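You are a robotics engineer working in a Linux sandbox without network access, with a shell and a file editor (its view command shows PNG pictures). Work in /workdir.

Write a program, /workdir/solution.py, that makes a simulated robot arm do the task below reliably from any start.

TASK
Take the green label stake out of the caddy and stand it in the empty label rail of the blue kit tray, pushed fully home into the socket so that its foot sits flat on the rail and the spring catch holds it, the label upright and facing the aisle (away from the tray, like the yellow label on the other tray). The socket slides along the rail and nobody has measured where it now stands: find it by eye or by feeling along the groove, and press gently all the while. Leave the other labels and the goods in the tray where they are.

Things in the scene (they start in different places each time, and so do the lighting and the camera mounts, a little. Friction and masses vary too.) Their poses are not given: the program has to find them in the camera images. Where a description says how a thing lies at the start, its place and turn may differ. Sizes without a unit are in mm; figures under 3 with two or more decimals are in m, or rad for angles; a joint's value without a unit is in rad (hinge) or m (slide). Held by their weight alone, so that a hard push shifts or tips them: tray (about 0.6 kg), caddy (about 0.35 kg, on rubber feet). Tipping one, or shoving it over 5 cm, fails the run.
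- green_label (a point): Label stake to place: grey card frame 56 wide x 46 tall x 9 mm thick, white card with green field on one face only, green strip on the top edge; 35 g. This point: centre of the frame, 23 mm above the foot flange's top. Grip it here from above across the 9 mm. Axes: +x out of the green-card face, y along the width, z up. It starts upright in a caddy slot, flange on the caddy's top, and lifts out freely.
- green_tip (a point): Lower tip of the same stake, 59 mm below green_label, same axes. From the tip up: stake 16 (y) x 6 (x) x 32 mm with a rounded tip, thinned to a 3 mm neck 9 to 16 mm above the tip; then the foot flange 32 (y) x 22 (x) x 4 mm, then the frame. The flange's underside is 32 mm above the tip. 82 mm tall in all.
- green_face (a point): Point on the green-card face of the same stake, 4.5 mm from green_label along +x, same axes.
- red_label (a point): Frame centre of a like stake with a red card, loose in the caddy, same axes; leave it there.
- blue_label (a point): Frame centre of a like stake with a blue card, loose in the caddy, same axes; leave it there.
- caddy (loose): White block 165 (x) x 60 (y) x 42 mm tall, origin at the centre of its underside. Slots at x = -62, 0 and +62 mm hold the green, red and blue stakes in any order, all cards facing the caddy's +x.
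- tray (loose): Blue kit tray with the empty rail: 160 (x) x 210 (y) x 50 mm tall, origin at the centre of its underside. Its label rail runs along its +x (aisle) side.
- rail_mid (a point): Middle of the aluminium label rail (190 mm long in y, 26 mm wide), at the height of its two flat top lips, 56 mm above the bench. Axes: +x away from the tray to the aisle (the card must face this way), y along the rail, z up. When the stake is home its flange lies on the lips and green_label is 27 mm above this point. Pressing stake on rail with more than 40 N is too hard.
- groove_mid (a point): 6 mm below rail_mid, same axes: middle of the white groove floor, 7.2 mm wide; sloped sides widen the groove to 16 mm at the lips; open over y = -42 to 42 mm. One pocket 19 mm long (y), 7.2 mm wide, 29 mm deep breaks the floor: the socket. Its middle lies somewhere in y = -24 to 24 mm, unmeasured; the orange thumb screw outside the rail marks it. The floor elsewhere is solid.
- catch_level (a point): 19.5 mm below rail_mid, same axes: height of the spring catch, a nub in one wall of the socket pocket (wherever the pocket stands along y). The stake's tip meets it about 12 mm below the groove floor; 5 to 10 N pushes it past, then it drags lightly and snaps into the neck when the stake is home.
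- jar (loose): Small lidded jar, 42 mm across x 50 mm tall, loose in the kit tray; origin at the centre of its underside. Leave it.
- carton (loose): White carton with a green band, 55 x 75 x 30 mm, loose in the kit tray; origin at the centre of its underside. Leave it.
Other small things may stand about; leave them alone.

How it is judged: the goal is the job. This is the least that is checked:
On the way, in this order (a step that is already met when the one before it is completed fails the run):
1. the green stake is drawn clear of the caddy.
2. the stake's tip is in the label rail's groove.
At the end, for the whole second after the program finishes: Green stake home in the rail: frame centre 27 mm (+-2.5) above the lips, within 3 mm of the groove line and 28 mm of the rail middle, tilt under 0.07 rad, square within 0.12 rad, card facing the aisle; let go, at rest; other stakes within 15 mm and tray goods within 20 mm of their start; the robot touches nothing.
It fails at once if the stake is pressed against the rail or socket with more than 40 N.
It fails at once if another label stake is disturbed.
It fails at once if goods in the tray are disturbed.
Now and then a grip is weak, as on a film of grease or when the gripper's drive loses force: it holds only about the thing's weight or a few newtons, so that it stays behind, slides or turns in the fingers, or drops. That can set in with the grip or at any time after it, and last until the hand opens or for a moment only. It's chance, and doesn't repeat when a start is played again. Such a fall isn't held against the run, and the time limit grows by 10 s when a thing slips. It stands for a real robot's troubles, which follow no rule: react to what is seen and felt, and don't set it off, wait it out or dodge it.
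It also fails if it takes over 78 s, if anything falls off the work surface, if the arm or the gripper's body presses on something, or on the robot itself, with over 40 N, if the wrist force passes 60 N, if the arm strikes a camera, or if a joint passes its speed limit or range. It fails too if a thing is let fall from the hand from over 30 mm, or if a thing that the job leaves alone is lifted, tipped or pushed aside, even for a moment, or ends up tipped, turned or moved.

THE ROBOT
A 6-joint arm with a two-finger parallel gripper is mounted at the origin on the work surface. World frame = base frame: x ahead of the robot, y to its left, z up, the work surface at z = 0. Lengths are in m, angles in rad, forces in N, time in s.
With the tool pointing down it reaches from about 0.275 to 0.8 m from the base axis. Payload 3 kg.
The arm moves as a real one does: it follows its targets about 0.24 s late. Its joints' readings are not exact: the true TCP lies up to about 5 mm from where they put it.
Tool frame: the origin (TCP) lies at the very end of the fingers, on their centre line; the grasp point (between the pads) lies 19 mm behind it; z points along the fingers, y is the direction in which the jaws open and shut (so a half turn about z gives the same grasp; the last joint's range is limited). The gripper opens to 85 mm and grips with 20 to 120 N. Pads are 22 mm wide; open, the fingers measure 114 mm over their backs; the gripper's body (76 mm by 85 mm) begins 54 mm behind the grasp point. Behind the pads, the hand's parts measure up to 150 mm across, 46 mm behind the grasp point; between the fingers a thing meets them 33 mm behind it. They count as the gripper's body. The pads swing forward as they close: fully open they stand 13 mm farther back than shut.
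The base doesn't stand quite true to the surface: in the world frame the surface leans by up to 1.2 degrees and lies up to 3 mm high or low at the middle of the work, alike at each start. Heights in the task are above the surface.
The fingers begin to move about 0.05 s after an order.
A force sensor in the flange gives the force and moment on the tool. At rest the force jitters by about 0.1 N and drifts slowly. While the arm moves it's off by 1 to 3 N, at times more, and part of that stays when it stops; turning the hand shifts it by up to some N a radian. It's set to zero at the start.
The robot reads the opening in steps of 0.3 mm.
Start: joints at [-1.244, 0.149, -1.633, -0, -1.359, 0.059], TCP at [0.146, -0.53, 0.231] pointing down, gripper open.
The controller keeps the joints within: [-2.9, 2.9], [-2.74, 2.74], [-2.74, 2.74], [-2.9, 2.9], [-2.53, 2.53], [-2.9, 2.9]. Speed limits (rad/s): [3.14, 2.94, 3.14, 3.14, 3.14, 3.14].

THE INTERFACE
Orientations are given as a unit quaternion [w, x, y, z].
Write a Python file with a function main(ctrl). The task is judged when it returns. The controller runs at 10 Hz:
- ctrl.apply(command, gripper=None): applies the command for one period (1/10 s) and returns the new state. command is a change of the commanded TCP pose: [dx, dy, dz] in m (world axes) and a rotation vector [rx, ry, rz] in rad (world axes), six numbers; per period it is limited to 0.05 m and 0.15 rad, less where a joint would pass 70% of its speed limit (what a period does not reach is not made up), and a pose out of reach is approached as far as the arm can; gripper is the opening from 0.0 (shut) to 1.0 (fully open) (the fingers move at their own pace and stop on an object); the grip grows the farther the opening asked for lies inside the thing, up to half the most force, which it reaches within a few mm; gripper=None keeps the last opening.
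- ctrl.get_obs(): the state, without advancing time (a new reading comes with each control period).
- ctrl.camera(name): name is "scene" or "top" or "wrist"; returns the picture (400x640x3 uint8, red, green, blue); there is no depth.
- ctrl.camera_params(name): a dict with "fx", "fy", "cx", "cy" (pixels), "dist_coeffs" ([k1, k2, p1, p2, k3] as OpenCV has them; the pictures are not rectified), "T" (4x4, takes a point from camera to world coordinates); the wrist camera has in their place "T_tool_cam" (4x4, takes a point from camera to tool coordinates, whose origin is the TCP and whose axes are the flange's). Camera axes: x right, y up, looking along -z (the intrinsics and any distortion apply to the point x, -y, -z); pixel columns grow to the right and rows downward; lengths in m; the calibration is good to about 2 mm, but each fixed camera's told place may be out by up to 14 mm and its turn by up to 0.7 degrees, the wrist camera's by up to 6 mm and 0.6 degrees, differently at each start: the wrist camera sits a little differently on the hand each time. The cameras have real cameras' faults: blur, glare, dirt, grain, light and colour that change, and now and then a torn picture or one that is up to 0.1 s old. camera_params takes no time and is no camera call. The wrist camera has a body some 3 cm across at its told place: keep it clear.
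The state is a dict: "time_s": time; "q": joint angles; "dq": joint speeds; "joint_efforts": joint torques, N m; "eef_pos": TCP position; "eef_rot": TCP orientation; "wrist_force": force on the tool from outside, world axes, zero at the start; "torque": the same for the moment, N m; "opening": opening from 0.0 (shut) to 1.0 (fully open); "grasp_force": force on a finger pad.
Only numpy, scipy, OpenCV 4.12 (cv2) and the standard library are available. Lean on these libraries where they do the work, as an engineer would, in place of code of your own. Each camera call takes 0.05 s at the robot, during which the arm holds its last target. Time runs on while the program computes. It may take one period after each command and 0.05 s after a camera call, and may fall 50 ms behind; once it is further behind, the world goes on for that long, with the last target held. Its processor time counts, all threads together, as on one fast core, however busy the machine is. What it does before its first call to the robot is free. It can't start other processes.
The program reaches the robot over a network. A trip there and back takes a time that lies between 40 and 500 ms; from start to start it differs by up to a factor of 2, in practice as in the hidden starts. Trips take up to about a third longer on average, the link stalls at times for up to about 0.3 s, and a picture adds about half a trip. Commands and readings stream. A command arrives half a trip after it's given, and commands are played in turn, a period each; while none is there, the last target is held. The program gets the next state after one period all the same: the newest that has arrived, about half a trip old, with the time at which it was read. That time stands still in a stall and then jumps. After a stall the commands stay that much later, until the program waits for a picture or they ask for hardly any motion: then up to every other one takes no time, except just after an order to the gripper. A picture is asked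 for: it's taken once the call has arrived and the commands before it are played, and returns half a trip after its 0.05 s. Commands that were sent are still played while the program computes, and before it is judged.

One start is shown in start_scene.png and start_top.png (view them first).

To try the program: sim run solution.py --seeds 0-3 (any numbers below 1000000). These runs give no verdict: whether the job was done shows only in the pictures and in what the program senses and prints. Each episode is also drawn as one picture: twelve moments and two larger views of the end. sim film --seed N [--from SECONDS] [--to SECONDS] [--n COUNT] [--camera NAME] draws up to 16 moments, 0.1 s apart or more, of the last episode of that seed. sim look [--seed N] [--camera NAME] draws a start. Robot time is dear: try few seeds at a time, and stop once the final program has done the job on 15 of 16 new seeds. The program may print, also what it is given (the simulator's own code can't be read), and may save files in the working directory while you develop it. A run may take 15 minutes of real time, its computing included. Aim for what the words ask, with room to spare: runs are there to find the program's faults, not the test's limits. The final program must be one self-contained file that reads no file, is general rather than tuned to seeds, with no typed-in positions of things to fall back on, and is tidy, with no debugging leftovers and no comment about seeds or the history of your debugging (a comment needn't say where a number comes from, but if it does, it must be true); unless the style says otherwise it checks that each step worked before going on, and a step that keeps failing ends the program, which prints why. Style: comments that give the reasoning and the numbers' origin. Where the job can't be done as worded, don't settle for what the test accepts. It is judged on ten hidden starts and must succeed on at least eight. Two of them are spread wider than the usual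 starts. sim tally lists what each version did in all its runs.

View /workdir/start_scene.png

View /workdir/start_top.png

```bash
cd /workdir; ls -la; sim --help; nproc; python3 -c "import cv2,scipy,numpy;print(cv2.__version__,scipy.__version__,numpy.__version__)"
```

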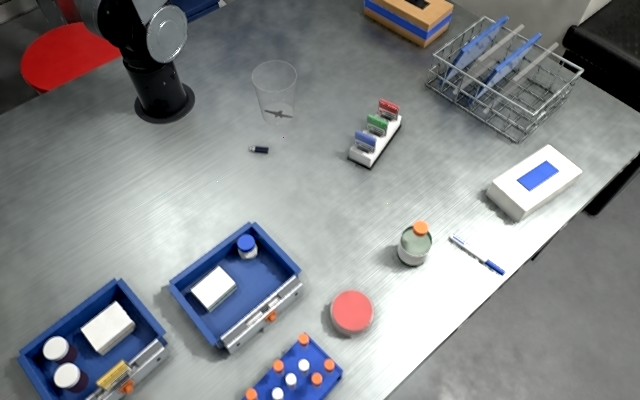

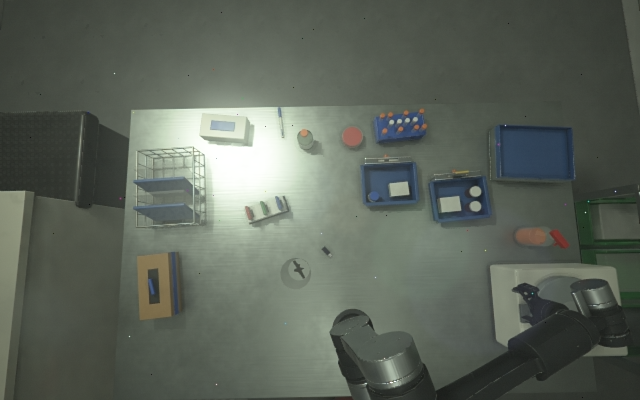

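```text
total 588
drwxr-xr-x  3 agent agent   4096 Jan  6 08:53 .
drwxr-xr-x 23 root  root    4096 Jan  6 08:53 ..
drwxr-xr-x  2 agent agent   4096 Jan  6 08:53 pics
-rw-r--r--  1 agent agent 335852 Jan  1  1970 start_scene.png
-rw-r--r--  1 agent agent 253662 Jan  1  1970 start_top.png
usage: sim [-h] {run,look,film,tally} ...

positional arguments:
  {run,look,film,tally}

options:
  -h, --help            show this help message and exit
4
4.12.0 1.16.1 2.3.5
```

```bash
cd /workdir; for c in run look film tally; do sim $c --help; done; ls pics; for s in 1 2 3 4 5 6; do sim look --seed $s; done
```

```text
usage: sim run [-h] [--seeds SEEDS] [--film] program

positional arguments:
  program

options:
  -h, --help     show this help message and exit
  --seeds SEEDS
  --film
usage: sim look [-h] [--seed SEED] [--camera CAMERA]

options:
  -h, --help       show this help message and exit
  --seed SEED
  --camera CAMERA
usage: sim film [-h] [--seed SEED] [--from START] [--to STOP] [--n N]
                [--camera CAMERA]

options:
  -h, --help       show this help message and exit
  --seed SEED
  --from START
  --to STOP
  --n N
  --camera CAMERA
usage: sim tally [-h] [program]

positional arguments:
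  program

options:
  -h, --help  show this help message and exit
picture: /workdir/pics/look_1.png
picture: /workdir/pics/look_2.png
picture: /workdir/pics/look_3.png
picture: /workdir/pics/look_4.png
picture: /workdir/pics/look_5.png
picture: /workdir/pics/look_6.png
```

```bash
cd /workdir; python3 -c "
import cv2,numpy as np
ims=[cv2.imread(f'pics/look_{i}.png') for i in range(1,7)]
print([i.shape for i in ims])
"; sim look --seed 1 --camera wrist
```

View /workdir/pics/look_2.png

```text
[(400, 640, 3), (400, 640, 3), (400, 640, 3), (400, 640, 3), (400, 640, 3), (400, 640, 3)]
picture: /workdir/pics/look_7.png
```

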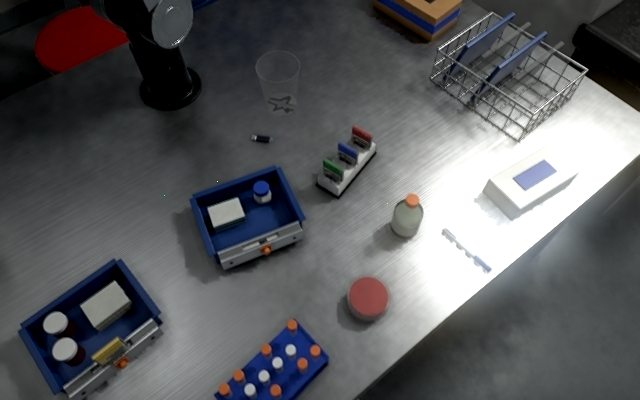

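```bash
cd /workdir; for s in 1 2 3 4 5 6; do sim look --seed $s --camera top; done; python3 -c "
import cv2,numpy as np
ims=[cv2.imread(f'pics/look_{i}.png') for i in range(1,7)]
cv2.imwrite('m1.png',np.vstack([np.hstack(ims[i:i+2]) for i in (0,2,4)]))
ims=[cv2.imread(f'pics/look_{i}.png') for i in range(8,14)]
cv2.imwrite('m2.png',np.vstack([np.hstack(ims[i:i+2]) for i in (0,2,4)]))
"
```

View /workdir/m1.png

View /workdir/m2.png

View /workdir/pics/look_7.png

```text
picture: /workdir/pics/look_8.png
picture: /workdir/pics/look_9.png
picture: /workdir/pics/look_10.png
picture: /workdir/pics/look_11.png
picture: /workdir/pics/look_12.png
picture: /workdir/pics/look_13.png
```

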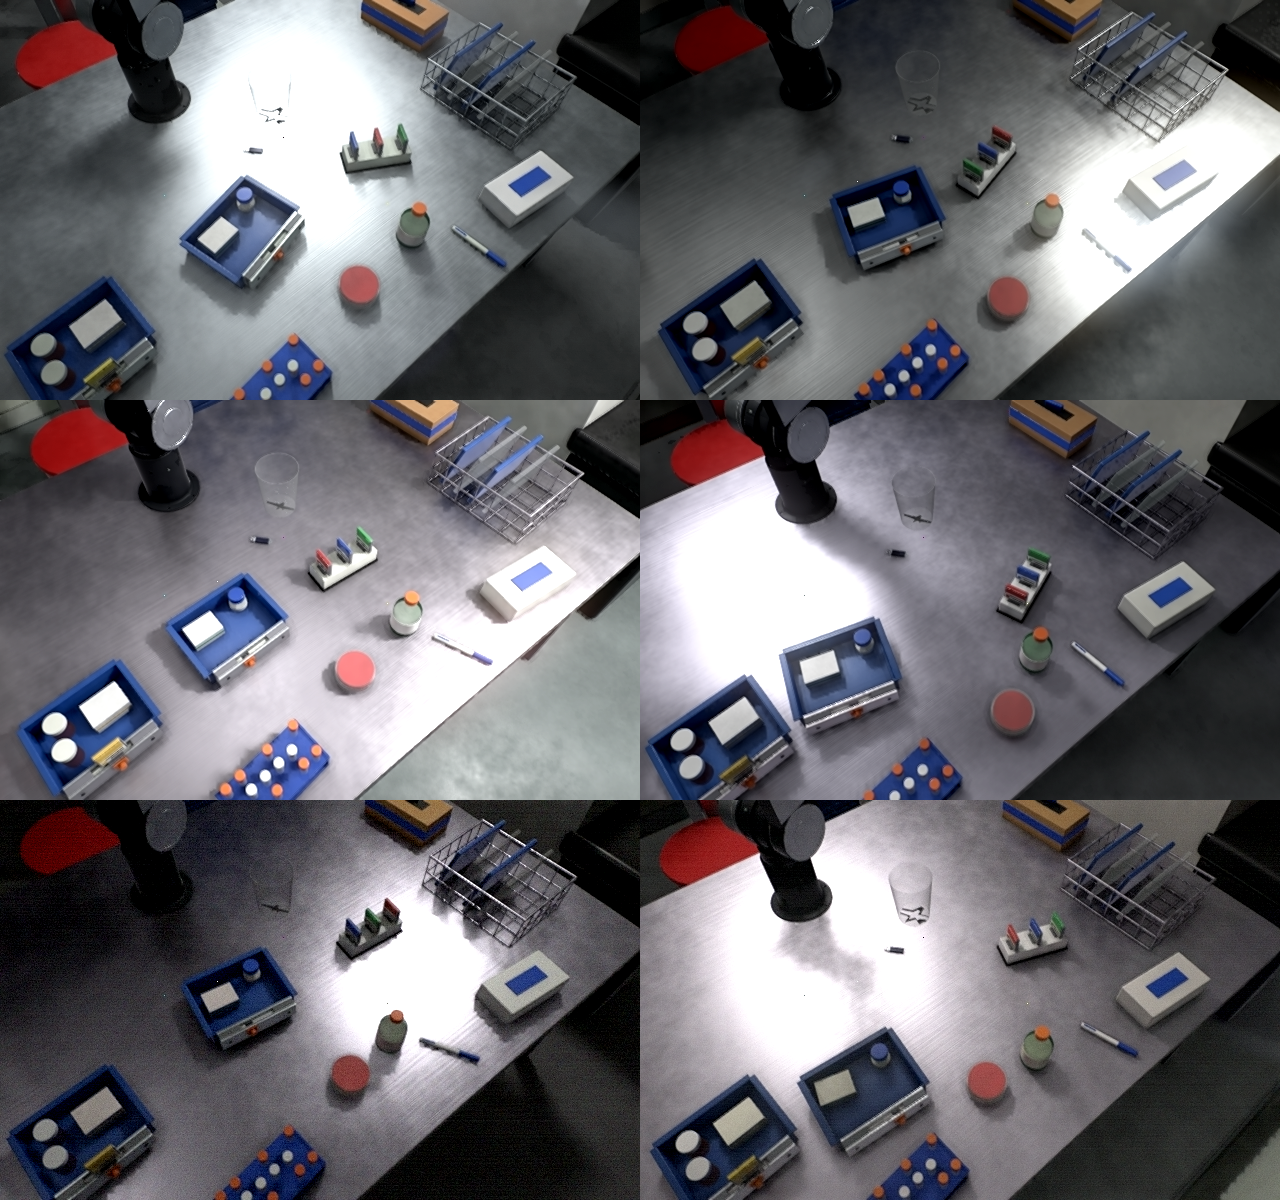

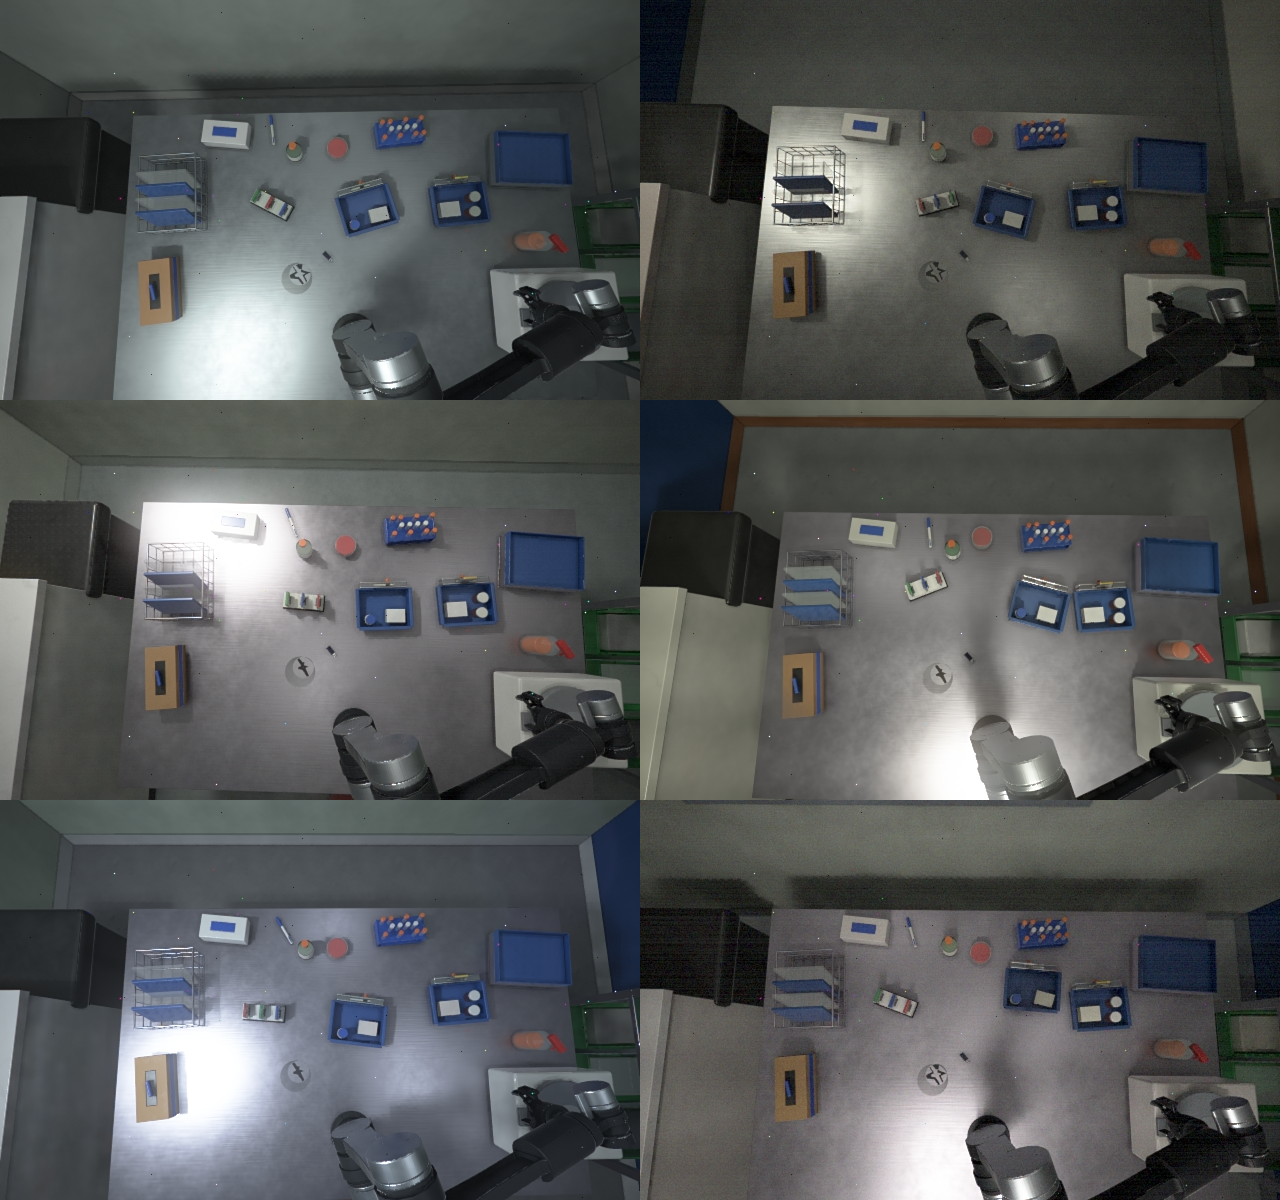

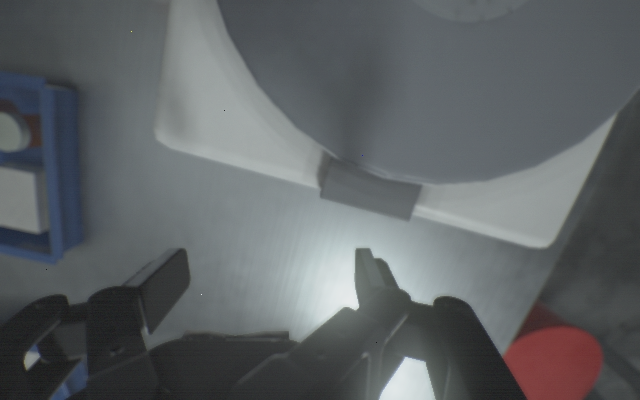

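```bash
cd /workdir; mkdir -p d; cat > e0.py <<'E'
import numpy as np, cv2, pickle, time
def main(ctrl):
    np.set_printoptions(precision=4,suppress=True)
    o=ctrl.get_obs(); print(o)
    D={}
    for n in ('scene','top','wrist'):
        p=ctrl.camera_params(n); print(n,p)
        D[n]=(ctrl.camera(n),p); print(ctrl.get_obs()['time_s'])
    D['obs']=o
    pickle.dump(D,open('d/e0_%d.pkl'%int(time.time()*1000%1e7),'wb'))
E
sim run e0.py --seeds 1-2; ls d pics
```

```text
seed 1: ran (1.82 s)
  peaks (forces smoothed over 0.04 s; joint_speed as a share of its limit): {'wrist_N': 0.04, 'joint_speed': 0.0}
  printed:
    {'time_s': 0.0, 'q': array([-1.2441,  0.1496, -1.6335,  0.0001, -1.3595,  0.0589]), 'dq': array([-0.0003,  0.0004, -0.0024, -0.0006,  0.0031,  0.0028]), 'joint_efforts': array([  0.2468, -25.5631,  20.0704,  -0.6807,  -0.0193,   0.0131]), 'eef_pos': array([ 0.1455, -0.5302,  0.2307]), 'eef_rot': array([-0.0003,  0.7952, -0.6064, -0.0004]), 'wrist_force': array([0., 0., 0.]), 'torque': array([0.0106, 0.007 , 0.004 ]), 'grasp_force': 0.0, 'opening': 1.0002927400468384}
    scene {'fx': 485.0, 'fy': 485.0, 'cx': 310.5, 'cy': 179.0, 'dist_coeffs': array([ 0.16, -0.22,  0.  ,  0.  ,  0.  ]), 'T': array([[ 0.6354, -0.6317,  0.444 ,  1.0308],
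           [ 0.7721,  0.521 , -0.3638, -0.2912],
           [-0.0015,  0.574 ,  0.8189,  1.0039],
           [ 0.    ,  0.    ,  0.    ,  1.    ]])}
    0.1333
    top {'fx': 290.20000000000005, 'fy': 290.20000000000005, 'cx': 323.4, 'cy': 203.0, 'dist_coeffs': array([0., 0., 0., 0., 0.]), 'T': array([[-0.0197,  0.9911, -0.1315,  0.364 ],
           [-0.9998, -0.0192,  0.0057,  0.1352],
           [ 0.0031,  0.1316,  0.9913,  1.2211],
           [ 0.    ,  0.    ,  0.    ,  1.    ]])}
    0.2917
    wrist {'fx': 278.11111111111114, 'fy': 282.05555555555554, 'cx': 319.5, 'cy': 199.5, 'dist_coeffs': array([-0.0428, -0.001 ,  0.    ,  0.    ,  0.    ]), 'T_tool_cam': array([[ 0.0007,  0.965 ,  0.2622,  0.0672],
           [ 1.    , -0.0004, -0.0012,  0.0211],
           [-0.001 ,  0.2622, -0.965 , -0.1428],
           [ 0.    ,  0.    ,  0.    ,  1.    ]])}
    0.4833
seed 2: ran (1.97 s)
  peaks (forces smoothed over 0.04 s; joint_speed as a share of its limit): {'wrist_N': 0.04, 'joint_speed': 0.0}
  printed:
    {'time_s': 0.0, 'q': array([-1.2441,  0.1496, -1.6335,  0.0001, -1.3595,  0.0589]), 'dq': array([-0.0007, -0.0015,  0.002 ,  0.0006,  0.0017, -0.002 ]), 'joint_efforts': array([  0.2438, -25.5755,  20.0629,  -0.6831,  -0.0335,  -0.0101]), 'eef_pos': array([ 0.1455, -0.5301,  0.2308]), 'eef_rot': array([-0.0003,  0.7952, -0.6064, -0.0004]), 'wrist_force': array([0., 0., 0.]), 'torque': array([-0.0002,  0.0015,  0.0012]), 'grasp_force': 0.0, 'opening': 1.0002927400468384}
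    scene {'fx': 485.0, 'fy': 485.0, 'cx': 310.5, 'cy': 179.0, 'dist_coeffs': array([ 0.16, -0.22,  0.  ,  0.  ,  0.  ]), 'T': array([[ 0.6083, -0.6567,  0.4458,  1.0414],
           [ 0.7935,  0.5162, -0.3223, -0.2593],
           [-0.0185,  0.5498,  0.8351,  1.0274],
           [ 0.    ,  0.    ,  0.    ,  1.    ]])}
    0.2333
    top {'fx': 290.20000000000005, 'fy': 290.20000000000005, 'cx': 323.4, 'cy': 203.0, 'dist_coeffs': array([0., 0., 0., 0., 0.]), 'T': array([[ 0.0133,  0.9914, -0.1302,  0.3825],
           [-0.9992,  0.0179,  0.0344,  0.1484],
           [ 0.0364,  0.1296,  0.9909,  1.2352],
           [ 0.    ,  0.    ,  0.    ,  1.    ]])}
    0.4417
    wrist {'fx': 278.11111111111114, 'fy': 282.05555555555554, 'cx': 319.5, 'cy': 199.5, 'dist_coeffs': array([-0.0428, -0.001 ,  0.    ,  0.    ,  0.    ]), 'T_tool_cam': array([[ 0.0007,  0.965 ,  0.2622,  0.0672],
           [ 1.    , -0.0004, -0.0012,  0.0211],
           [-0.001 ,  0.2622, -0.965 , -0.1428],
           [ 0.    ,  0.    ,  0.    ,  1.    ]])}
    0.6167
2 run
d:
e0_6218769.pkl
e0_6218846.pkl

pics:
look_1.png
look_10.png
look_11.png
look_12.png
look_13.png
look_2.png
look_3.png
look_4.png
look_5.png
look_6.png
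look_7.png
look_8.png
look_9.png
```

```bash
cd /workdir; cat > geo.py <<'E'
import numpy as np, cv2
from scipy.spatial.transform import Rotation as Rot
def project(p,T,P):
    P=np.asarray(P,float); c=(P-T[:3,3])@T[:3,:3]
    x=c[...,0]/-c[...,2]; y=c[...,1]/c[...,2]
    k=p['dist_coeffs']; r=x*x+y*y; r=np.minimum(r,3); f=1+r*(k[0]+r*(k[1]+r*k[4]))
    return np.stack([p['fx']*x*f+p['cx'],p['fy']*y*f+p['cy']],-1)
def ortho(im,p,T,z,x0,x1,y0,y1,res):
    X,Y=np.meshgrid(np.arange(x0,x1,res),np.arange(y0,y1,res),indexing='ij')
    uv=project(p,T,np.stack([X,Y,X*0+z],-1)).astype(np.float32)
    return cv2.remap(im,uv,None,cv2.INTER_CUBIC)
E
python3 -c "
import pickle,glob
from geo import *
R=[]
for f in sorted(glob.glob('d/e0*')):
    D=pickle.load(open(f,'rb'))
    R.append(np.vstack([ortho(D[n][0],D[n][1],D[n][1]['T'],0.056,.25,.75,-.6,.5,.00125) for n in ('scene','top')]))
cv2.imwrite('m1.png',np.hstack(R)[...,::-1])
"
```

View /workdir/m1.png

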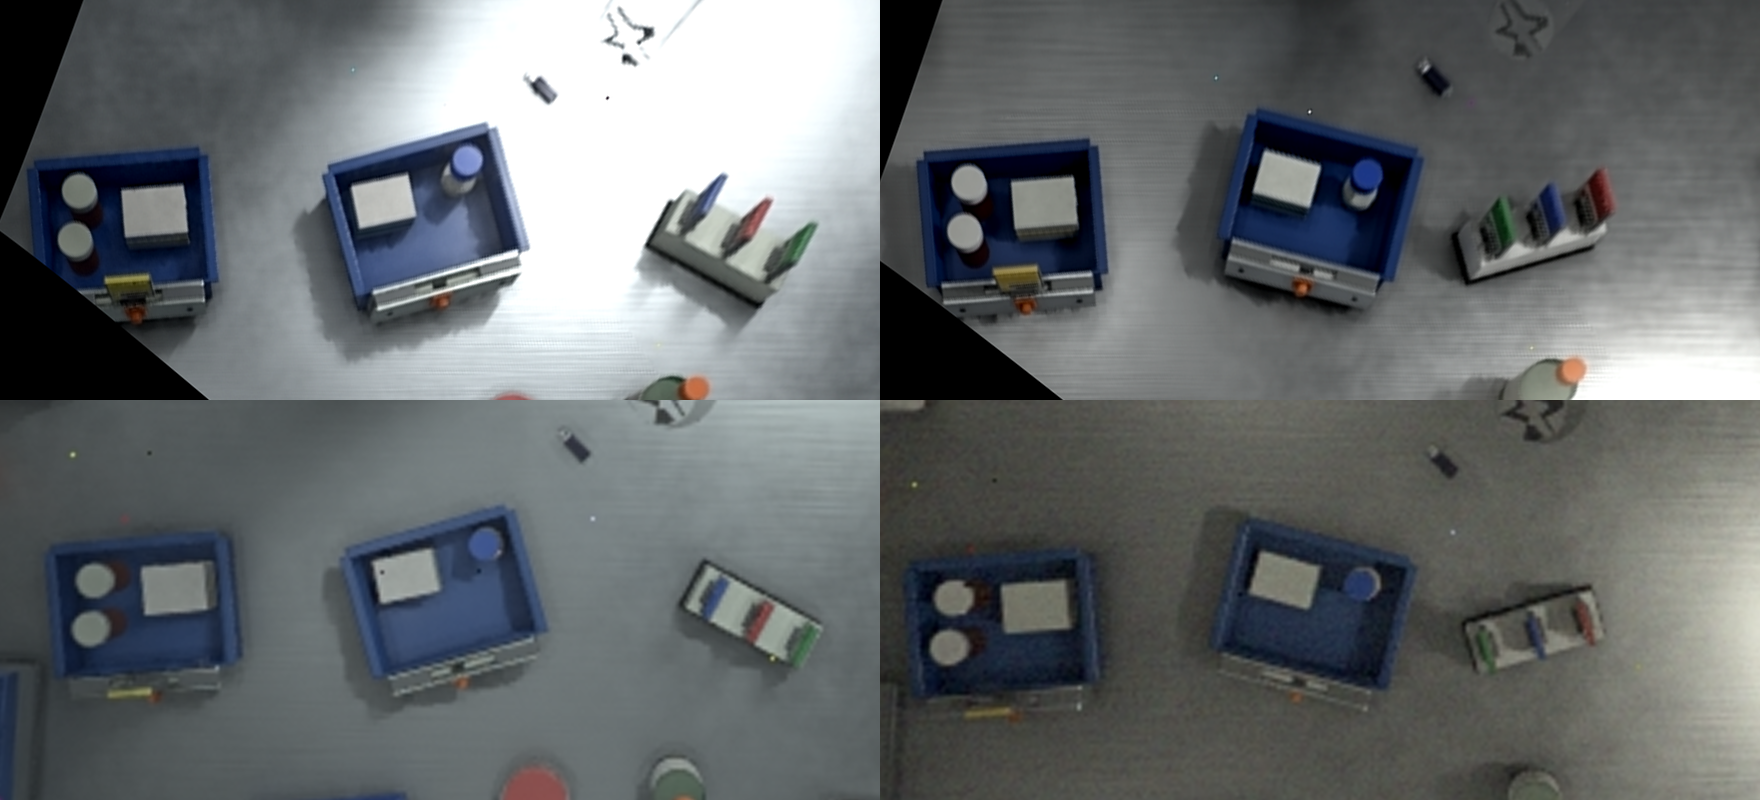

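```bash
cd /workdir; cat > base.py <<'E'
import numpy as np, cv2
from scipy import ndimage
from scipy.optimize import least_squares
from scipy.spatial.transform import Rotation as Rot

class Failure(Exception):
    pass

def pose(R=np.eye(3), p=(0,0,0)):
    T=np.eye(4); T[:3,:3]=R; T[:3,3]=p; return T
def rot_z(a):
    return Rot.from_rotvec([0,0,a]).as_matrix()
def down(yaw):
    return rot_z(yaw)@np.diag([1.,-1.,-1.])
def wrap(a):
    return (a+np.pi)%(2*np.pi)-np.pi
def apply(T,P):
    return np.asarray(P,float)@T[:3,:3].T+T[:3,3]
def project(lens,T,P):
    c=(np.asarray(P,float)-T[:3,3])@T[:3,:3]
    depth=np.maximum(-c[...,2],1e-3)
    x=c[...,0]/depth; y=-c[...,1]/depth
    k=lens['dist_coeffs']; r=np.minimum(x*x+y*y,2.5); f=1+r*(k[0]+r*(k[1]+r*k[4]))
    uv=np.stack([lens['fx']*x*f+lens['cx'],lens['fy']*y*f+lens['cy']],-1)
    return uv

def colours(im):
    f=cv2.GaussianBlur(im.astype(np.float32),(0,0),0.8)
    r,g,b=f[...,0],f[...,1],f[...,2]
    s=np.maximum(np.maximum(r,g),b)+20
    return {'green':(g-np.maximum(r,b))/s,'red':(r-np.maximum(g,b)-np.abs(g-b))/s,'blue':(b-np.maximum(r,g))/s,
            'yellow':(np.minimum(r,g)-b-np.abs(r-g))/s,'orange':np.minimum(r-g,2*(g-b))/s}

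RES=0.004
GRID=np.stack(np.meshgrid(np.arange(0.15,0.85,RES),np.arange(-0.65,0.65,RES),indexing='ij'),-1)
def plan_view(img,lens,z):
    T=lens['T']; P=np.dstack([GRID,np.full(GRID.shape[:2],z)])
    uv=project(lens,T,P).astype(np.float32)
    c=(P-T[:3,3])@T[:3,:3]
    uv[np.hypot(c[...,0],c[...,1])/-c[...,2]>1.3*np.hypot(340,220)/lens['fx']]=-10
    return cv2.remap(img,uv,None,cv2.INTER_LINEAR)
def lookup(m,xy):
    ij=(np.asarray(xy)-GRID[0,0])/RES
    return ndimage.map_coordinates(m,np.moveaxis(ij,-1,0),order=1)
def peaks(m,size,n):
    i,j=np.nonzero((m==ndimage.maximum_filter(m,size))&(m>0))
    o=np.argsort(-m[i,j])[:n]
    return list(zip(i[o],j[o]))

def find_caddy(views):
    maps={}
    for name in ('green','red','blue'):
        m=sum(plan_view(np.clip(c[name]-0.04,0,0.3),lens,0.084) for c,lens in views)
        maps[name]=np.maximum(cv2.GaussianBlur(m,(0,0),2.5)-cv2.GaussianBlur(m,(0,0),7),0)
    a=np.radians(np.arange(0,360,3)); d=0.062*np.c_[np.cos(a),np.sin(a)]
    best=(0,)
    for ij in peaks(maps['green'],7,8):
        g=GRID[ij]
        for r,b in ((1,2),(2,1),(1,-1)):
            s=np.cbrt(maps['green'][ij]*lookup(maps['red'],g+r*d)*lookup(maps['blue'],g+b*d))
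            k=s.argmax()
            if s[k]>best[0]: best=(s[k],g,a[k],r,b)
    return best

def find_tray(views):
    blue=sum(plan_view(np.clip((c['blue']-0.06)/0.12,0,1),lens,0.05) for c,lens in views)/len(views)
    yellow=sum(plan_view(np.clip((c['yellow']-0.08)/0.12,0,1),lens,0.095) for c,lens in views)
    orange=sum(plan_view(np.clip((c['orange']-0.1)/0.15,0,1),lens,0.04) for c,lens in views)
    u=np.arange(-42,43)*RES; K=np.stack(np.meshgrid(u,u,indexing='ij'),-1)
    angles=np.radians(np.arange(0,180,5)); scores=[]
    for a in angles:
        x,y=np.moveaxis(np.abs(K@rot_z(a)[:2,:2]),-1,0)
        e=np.maximum(x-0.078,y-0.105)
        rim=(e<0)&(e>-0.02); out=(e>0.004)&(e<0.024)
        scores.append(cv2.filter2D(blue,-1,(rim/rim.sum()-out/out.sum()).astype(np.float32),borderType=cv2.BORDER_CONSTANT))
    scores=np.array(scores); top=scores.max(0)
    found=[]
    patch=np.stack(np.meshgrid(np.arange(0.07,0.135,RES),np.arange(-0.06,0.061,RES)),-1)
    for ij in peaks(top,31,5):
        for a in angles[scores[:,ij[0],ij[1]].argmax()]+np.array([0,np.pi]):
            P=GRID[ij]+patch@rot_z(a)[:2,:2].T
            found.append((top[ij],lookup(orange,P).sum(),lookup(yellow,P).sum(),GRID[ij],wrap(a)))
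    return found
E
cat > t0.py <<'E'
import pickle,glob,time
from base import *
np.set_printoptions(precision=3,suppress=True)
Ds=[pickle.load(open(f,'rb')) for f in sorted(glob.glob('d/e0*'))]
for D in Ds:
    t=time.process_time()
    v=[(colours(D[n][0]),D[n][1]) for n in ('scene','top')]
    print(find_caddy(v))
    for f in find_tray(v): print('  ',f)
    print(time.process_time()-t)
E
python3 t0.py
```

```text
(np.float32(0.11474577), array([0.562, 0.386]), np.float64(4.1887902047863905), 1, 2)
   (np.float32(0.6284892), np.float32(23.55792), np.float32(0.0), array([ 0.502, -0.07 ]), np.float64(0.2617993877991496))
   (np.float32(0.6284892), np.float32(0.0), np.float32(0.0), array([ 0.502, -0.07 ]), np.float64(-2.879793265790644))
   (np.float32(0.62754184), np.float32(30.500208), np.float32(97.79174), array([ 0.51 , -0.442]), np.float64(0.08726646259971638))
   (np.float32(0.62754184), np.float32(0.0), np.float32(0.0), array([ 0.51 , -0.442]), np.float64(-3.0543261909900767))
   (np.float32(0.28184438), np.float32(0.6173383), np.float32(0.0), array([ 0.77 , -0.194]), np.float64(0.0))
   (np.float32(0.28184438), np.float32(0.0), np.float32(0.0), array([ 0.77 , -0.194]), np.float64(-3.141592653589793))
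   (np.float32(0.1673348), np.float32(0.0), np.float32(0.0), array([0.77 , 0.486]), np.float64(0.0))
   (np.float32(0.1673348), np.float32(0.0), np.float32(0.0), array([0.77 , 0.486]), np.float64(-3.141592653589793))
   (np.float32(0.1667021), np.float32(0.0), np.float32(0.0), array([0.77 , 0.582]), np.float64(0.0))
   (np.float32(0.1667021), np.float32(0.0), np.float32(0.0), array([0.77 , 0.582]), np.float64(-3.141592653589793))
0.19873722100000013
(np.float32(0.17642994), array([0.546, 0.162]), np.float64(1.8325957145940461), 2, 1)
   (np.float32(0.6013925), np.float32(0.0), np.float32(0.0), array([ 0.498, -0.058]), np.float64(2.9670597283903604))
   (np.float32(0.6013925), np.float32(38.849884), np.float32(0.27079242), array([ 0.498, -0.058]), np.float64(-0.17453292519943275))
   (np.float32(0.522814), np.float32(37.27373), np.float32(113.64639), array([ 0.518, -0.438]), np.float64(0.08726646259971638))
   (np.float32(0.522814), np.float32(0.0), np.float32(0.039372746), array([ 0.518, -0.438]), np.float64(-3.0543261909900767))
   (np.float32(0.28120798), np.float32(0.0), np.float32(0.035606608), array([ 0.766, -0.21 ]), np.float64(3.0543261909900767))
   (np.float32(0.28120798), np.float32(10.999494), np.float32(0.0), array([ 0.766, -0.21 ]), np.float64(-0.08726646259971638))
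   (np.float32(0.23598704), np.float32(14.745447), np.float32(0.0), array([ 0.846, -0.218]), np.float64(3.0543261909900767))
   (np.float32(0.23598704), np.float32(0.0), np.float32(0.0), array([ 0.846, -0.218]), np.float64(-0.08726646259971638))
   (np.float32(0.21655217), np.float32(0.0), np.float32(0.0), array([ 0.63 , -0.414]), np.float64(0.2617993877991496))
   (np.float32(0.21655217), np.float32(0.0), np.float32(3.901539), array([ 0.63 , -0.414]), np.float64(-2.879793265790644))
0.15584663500000007
```

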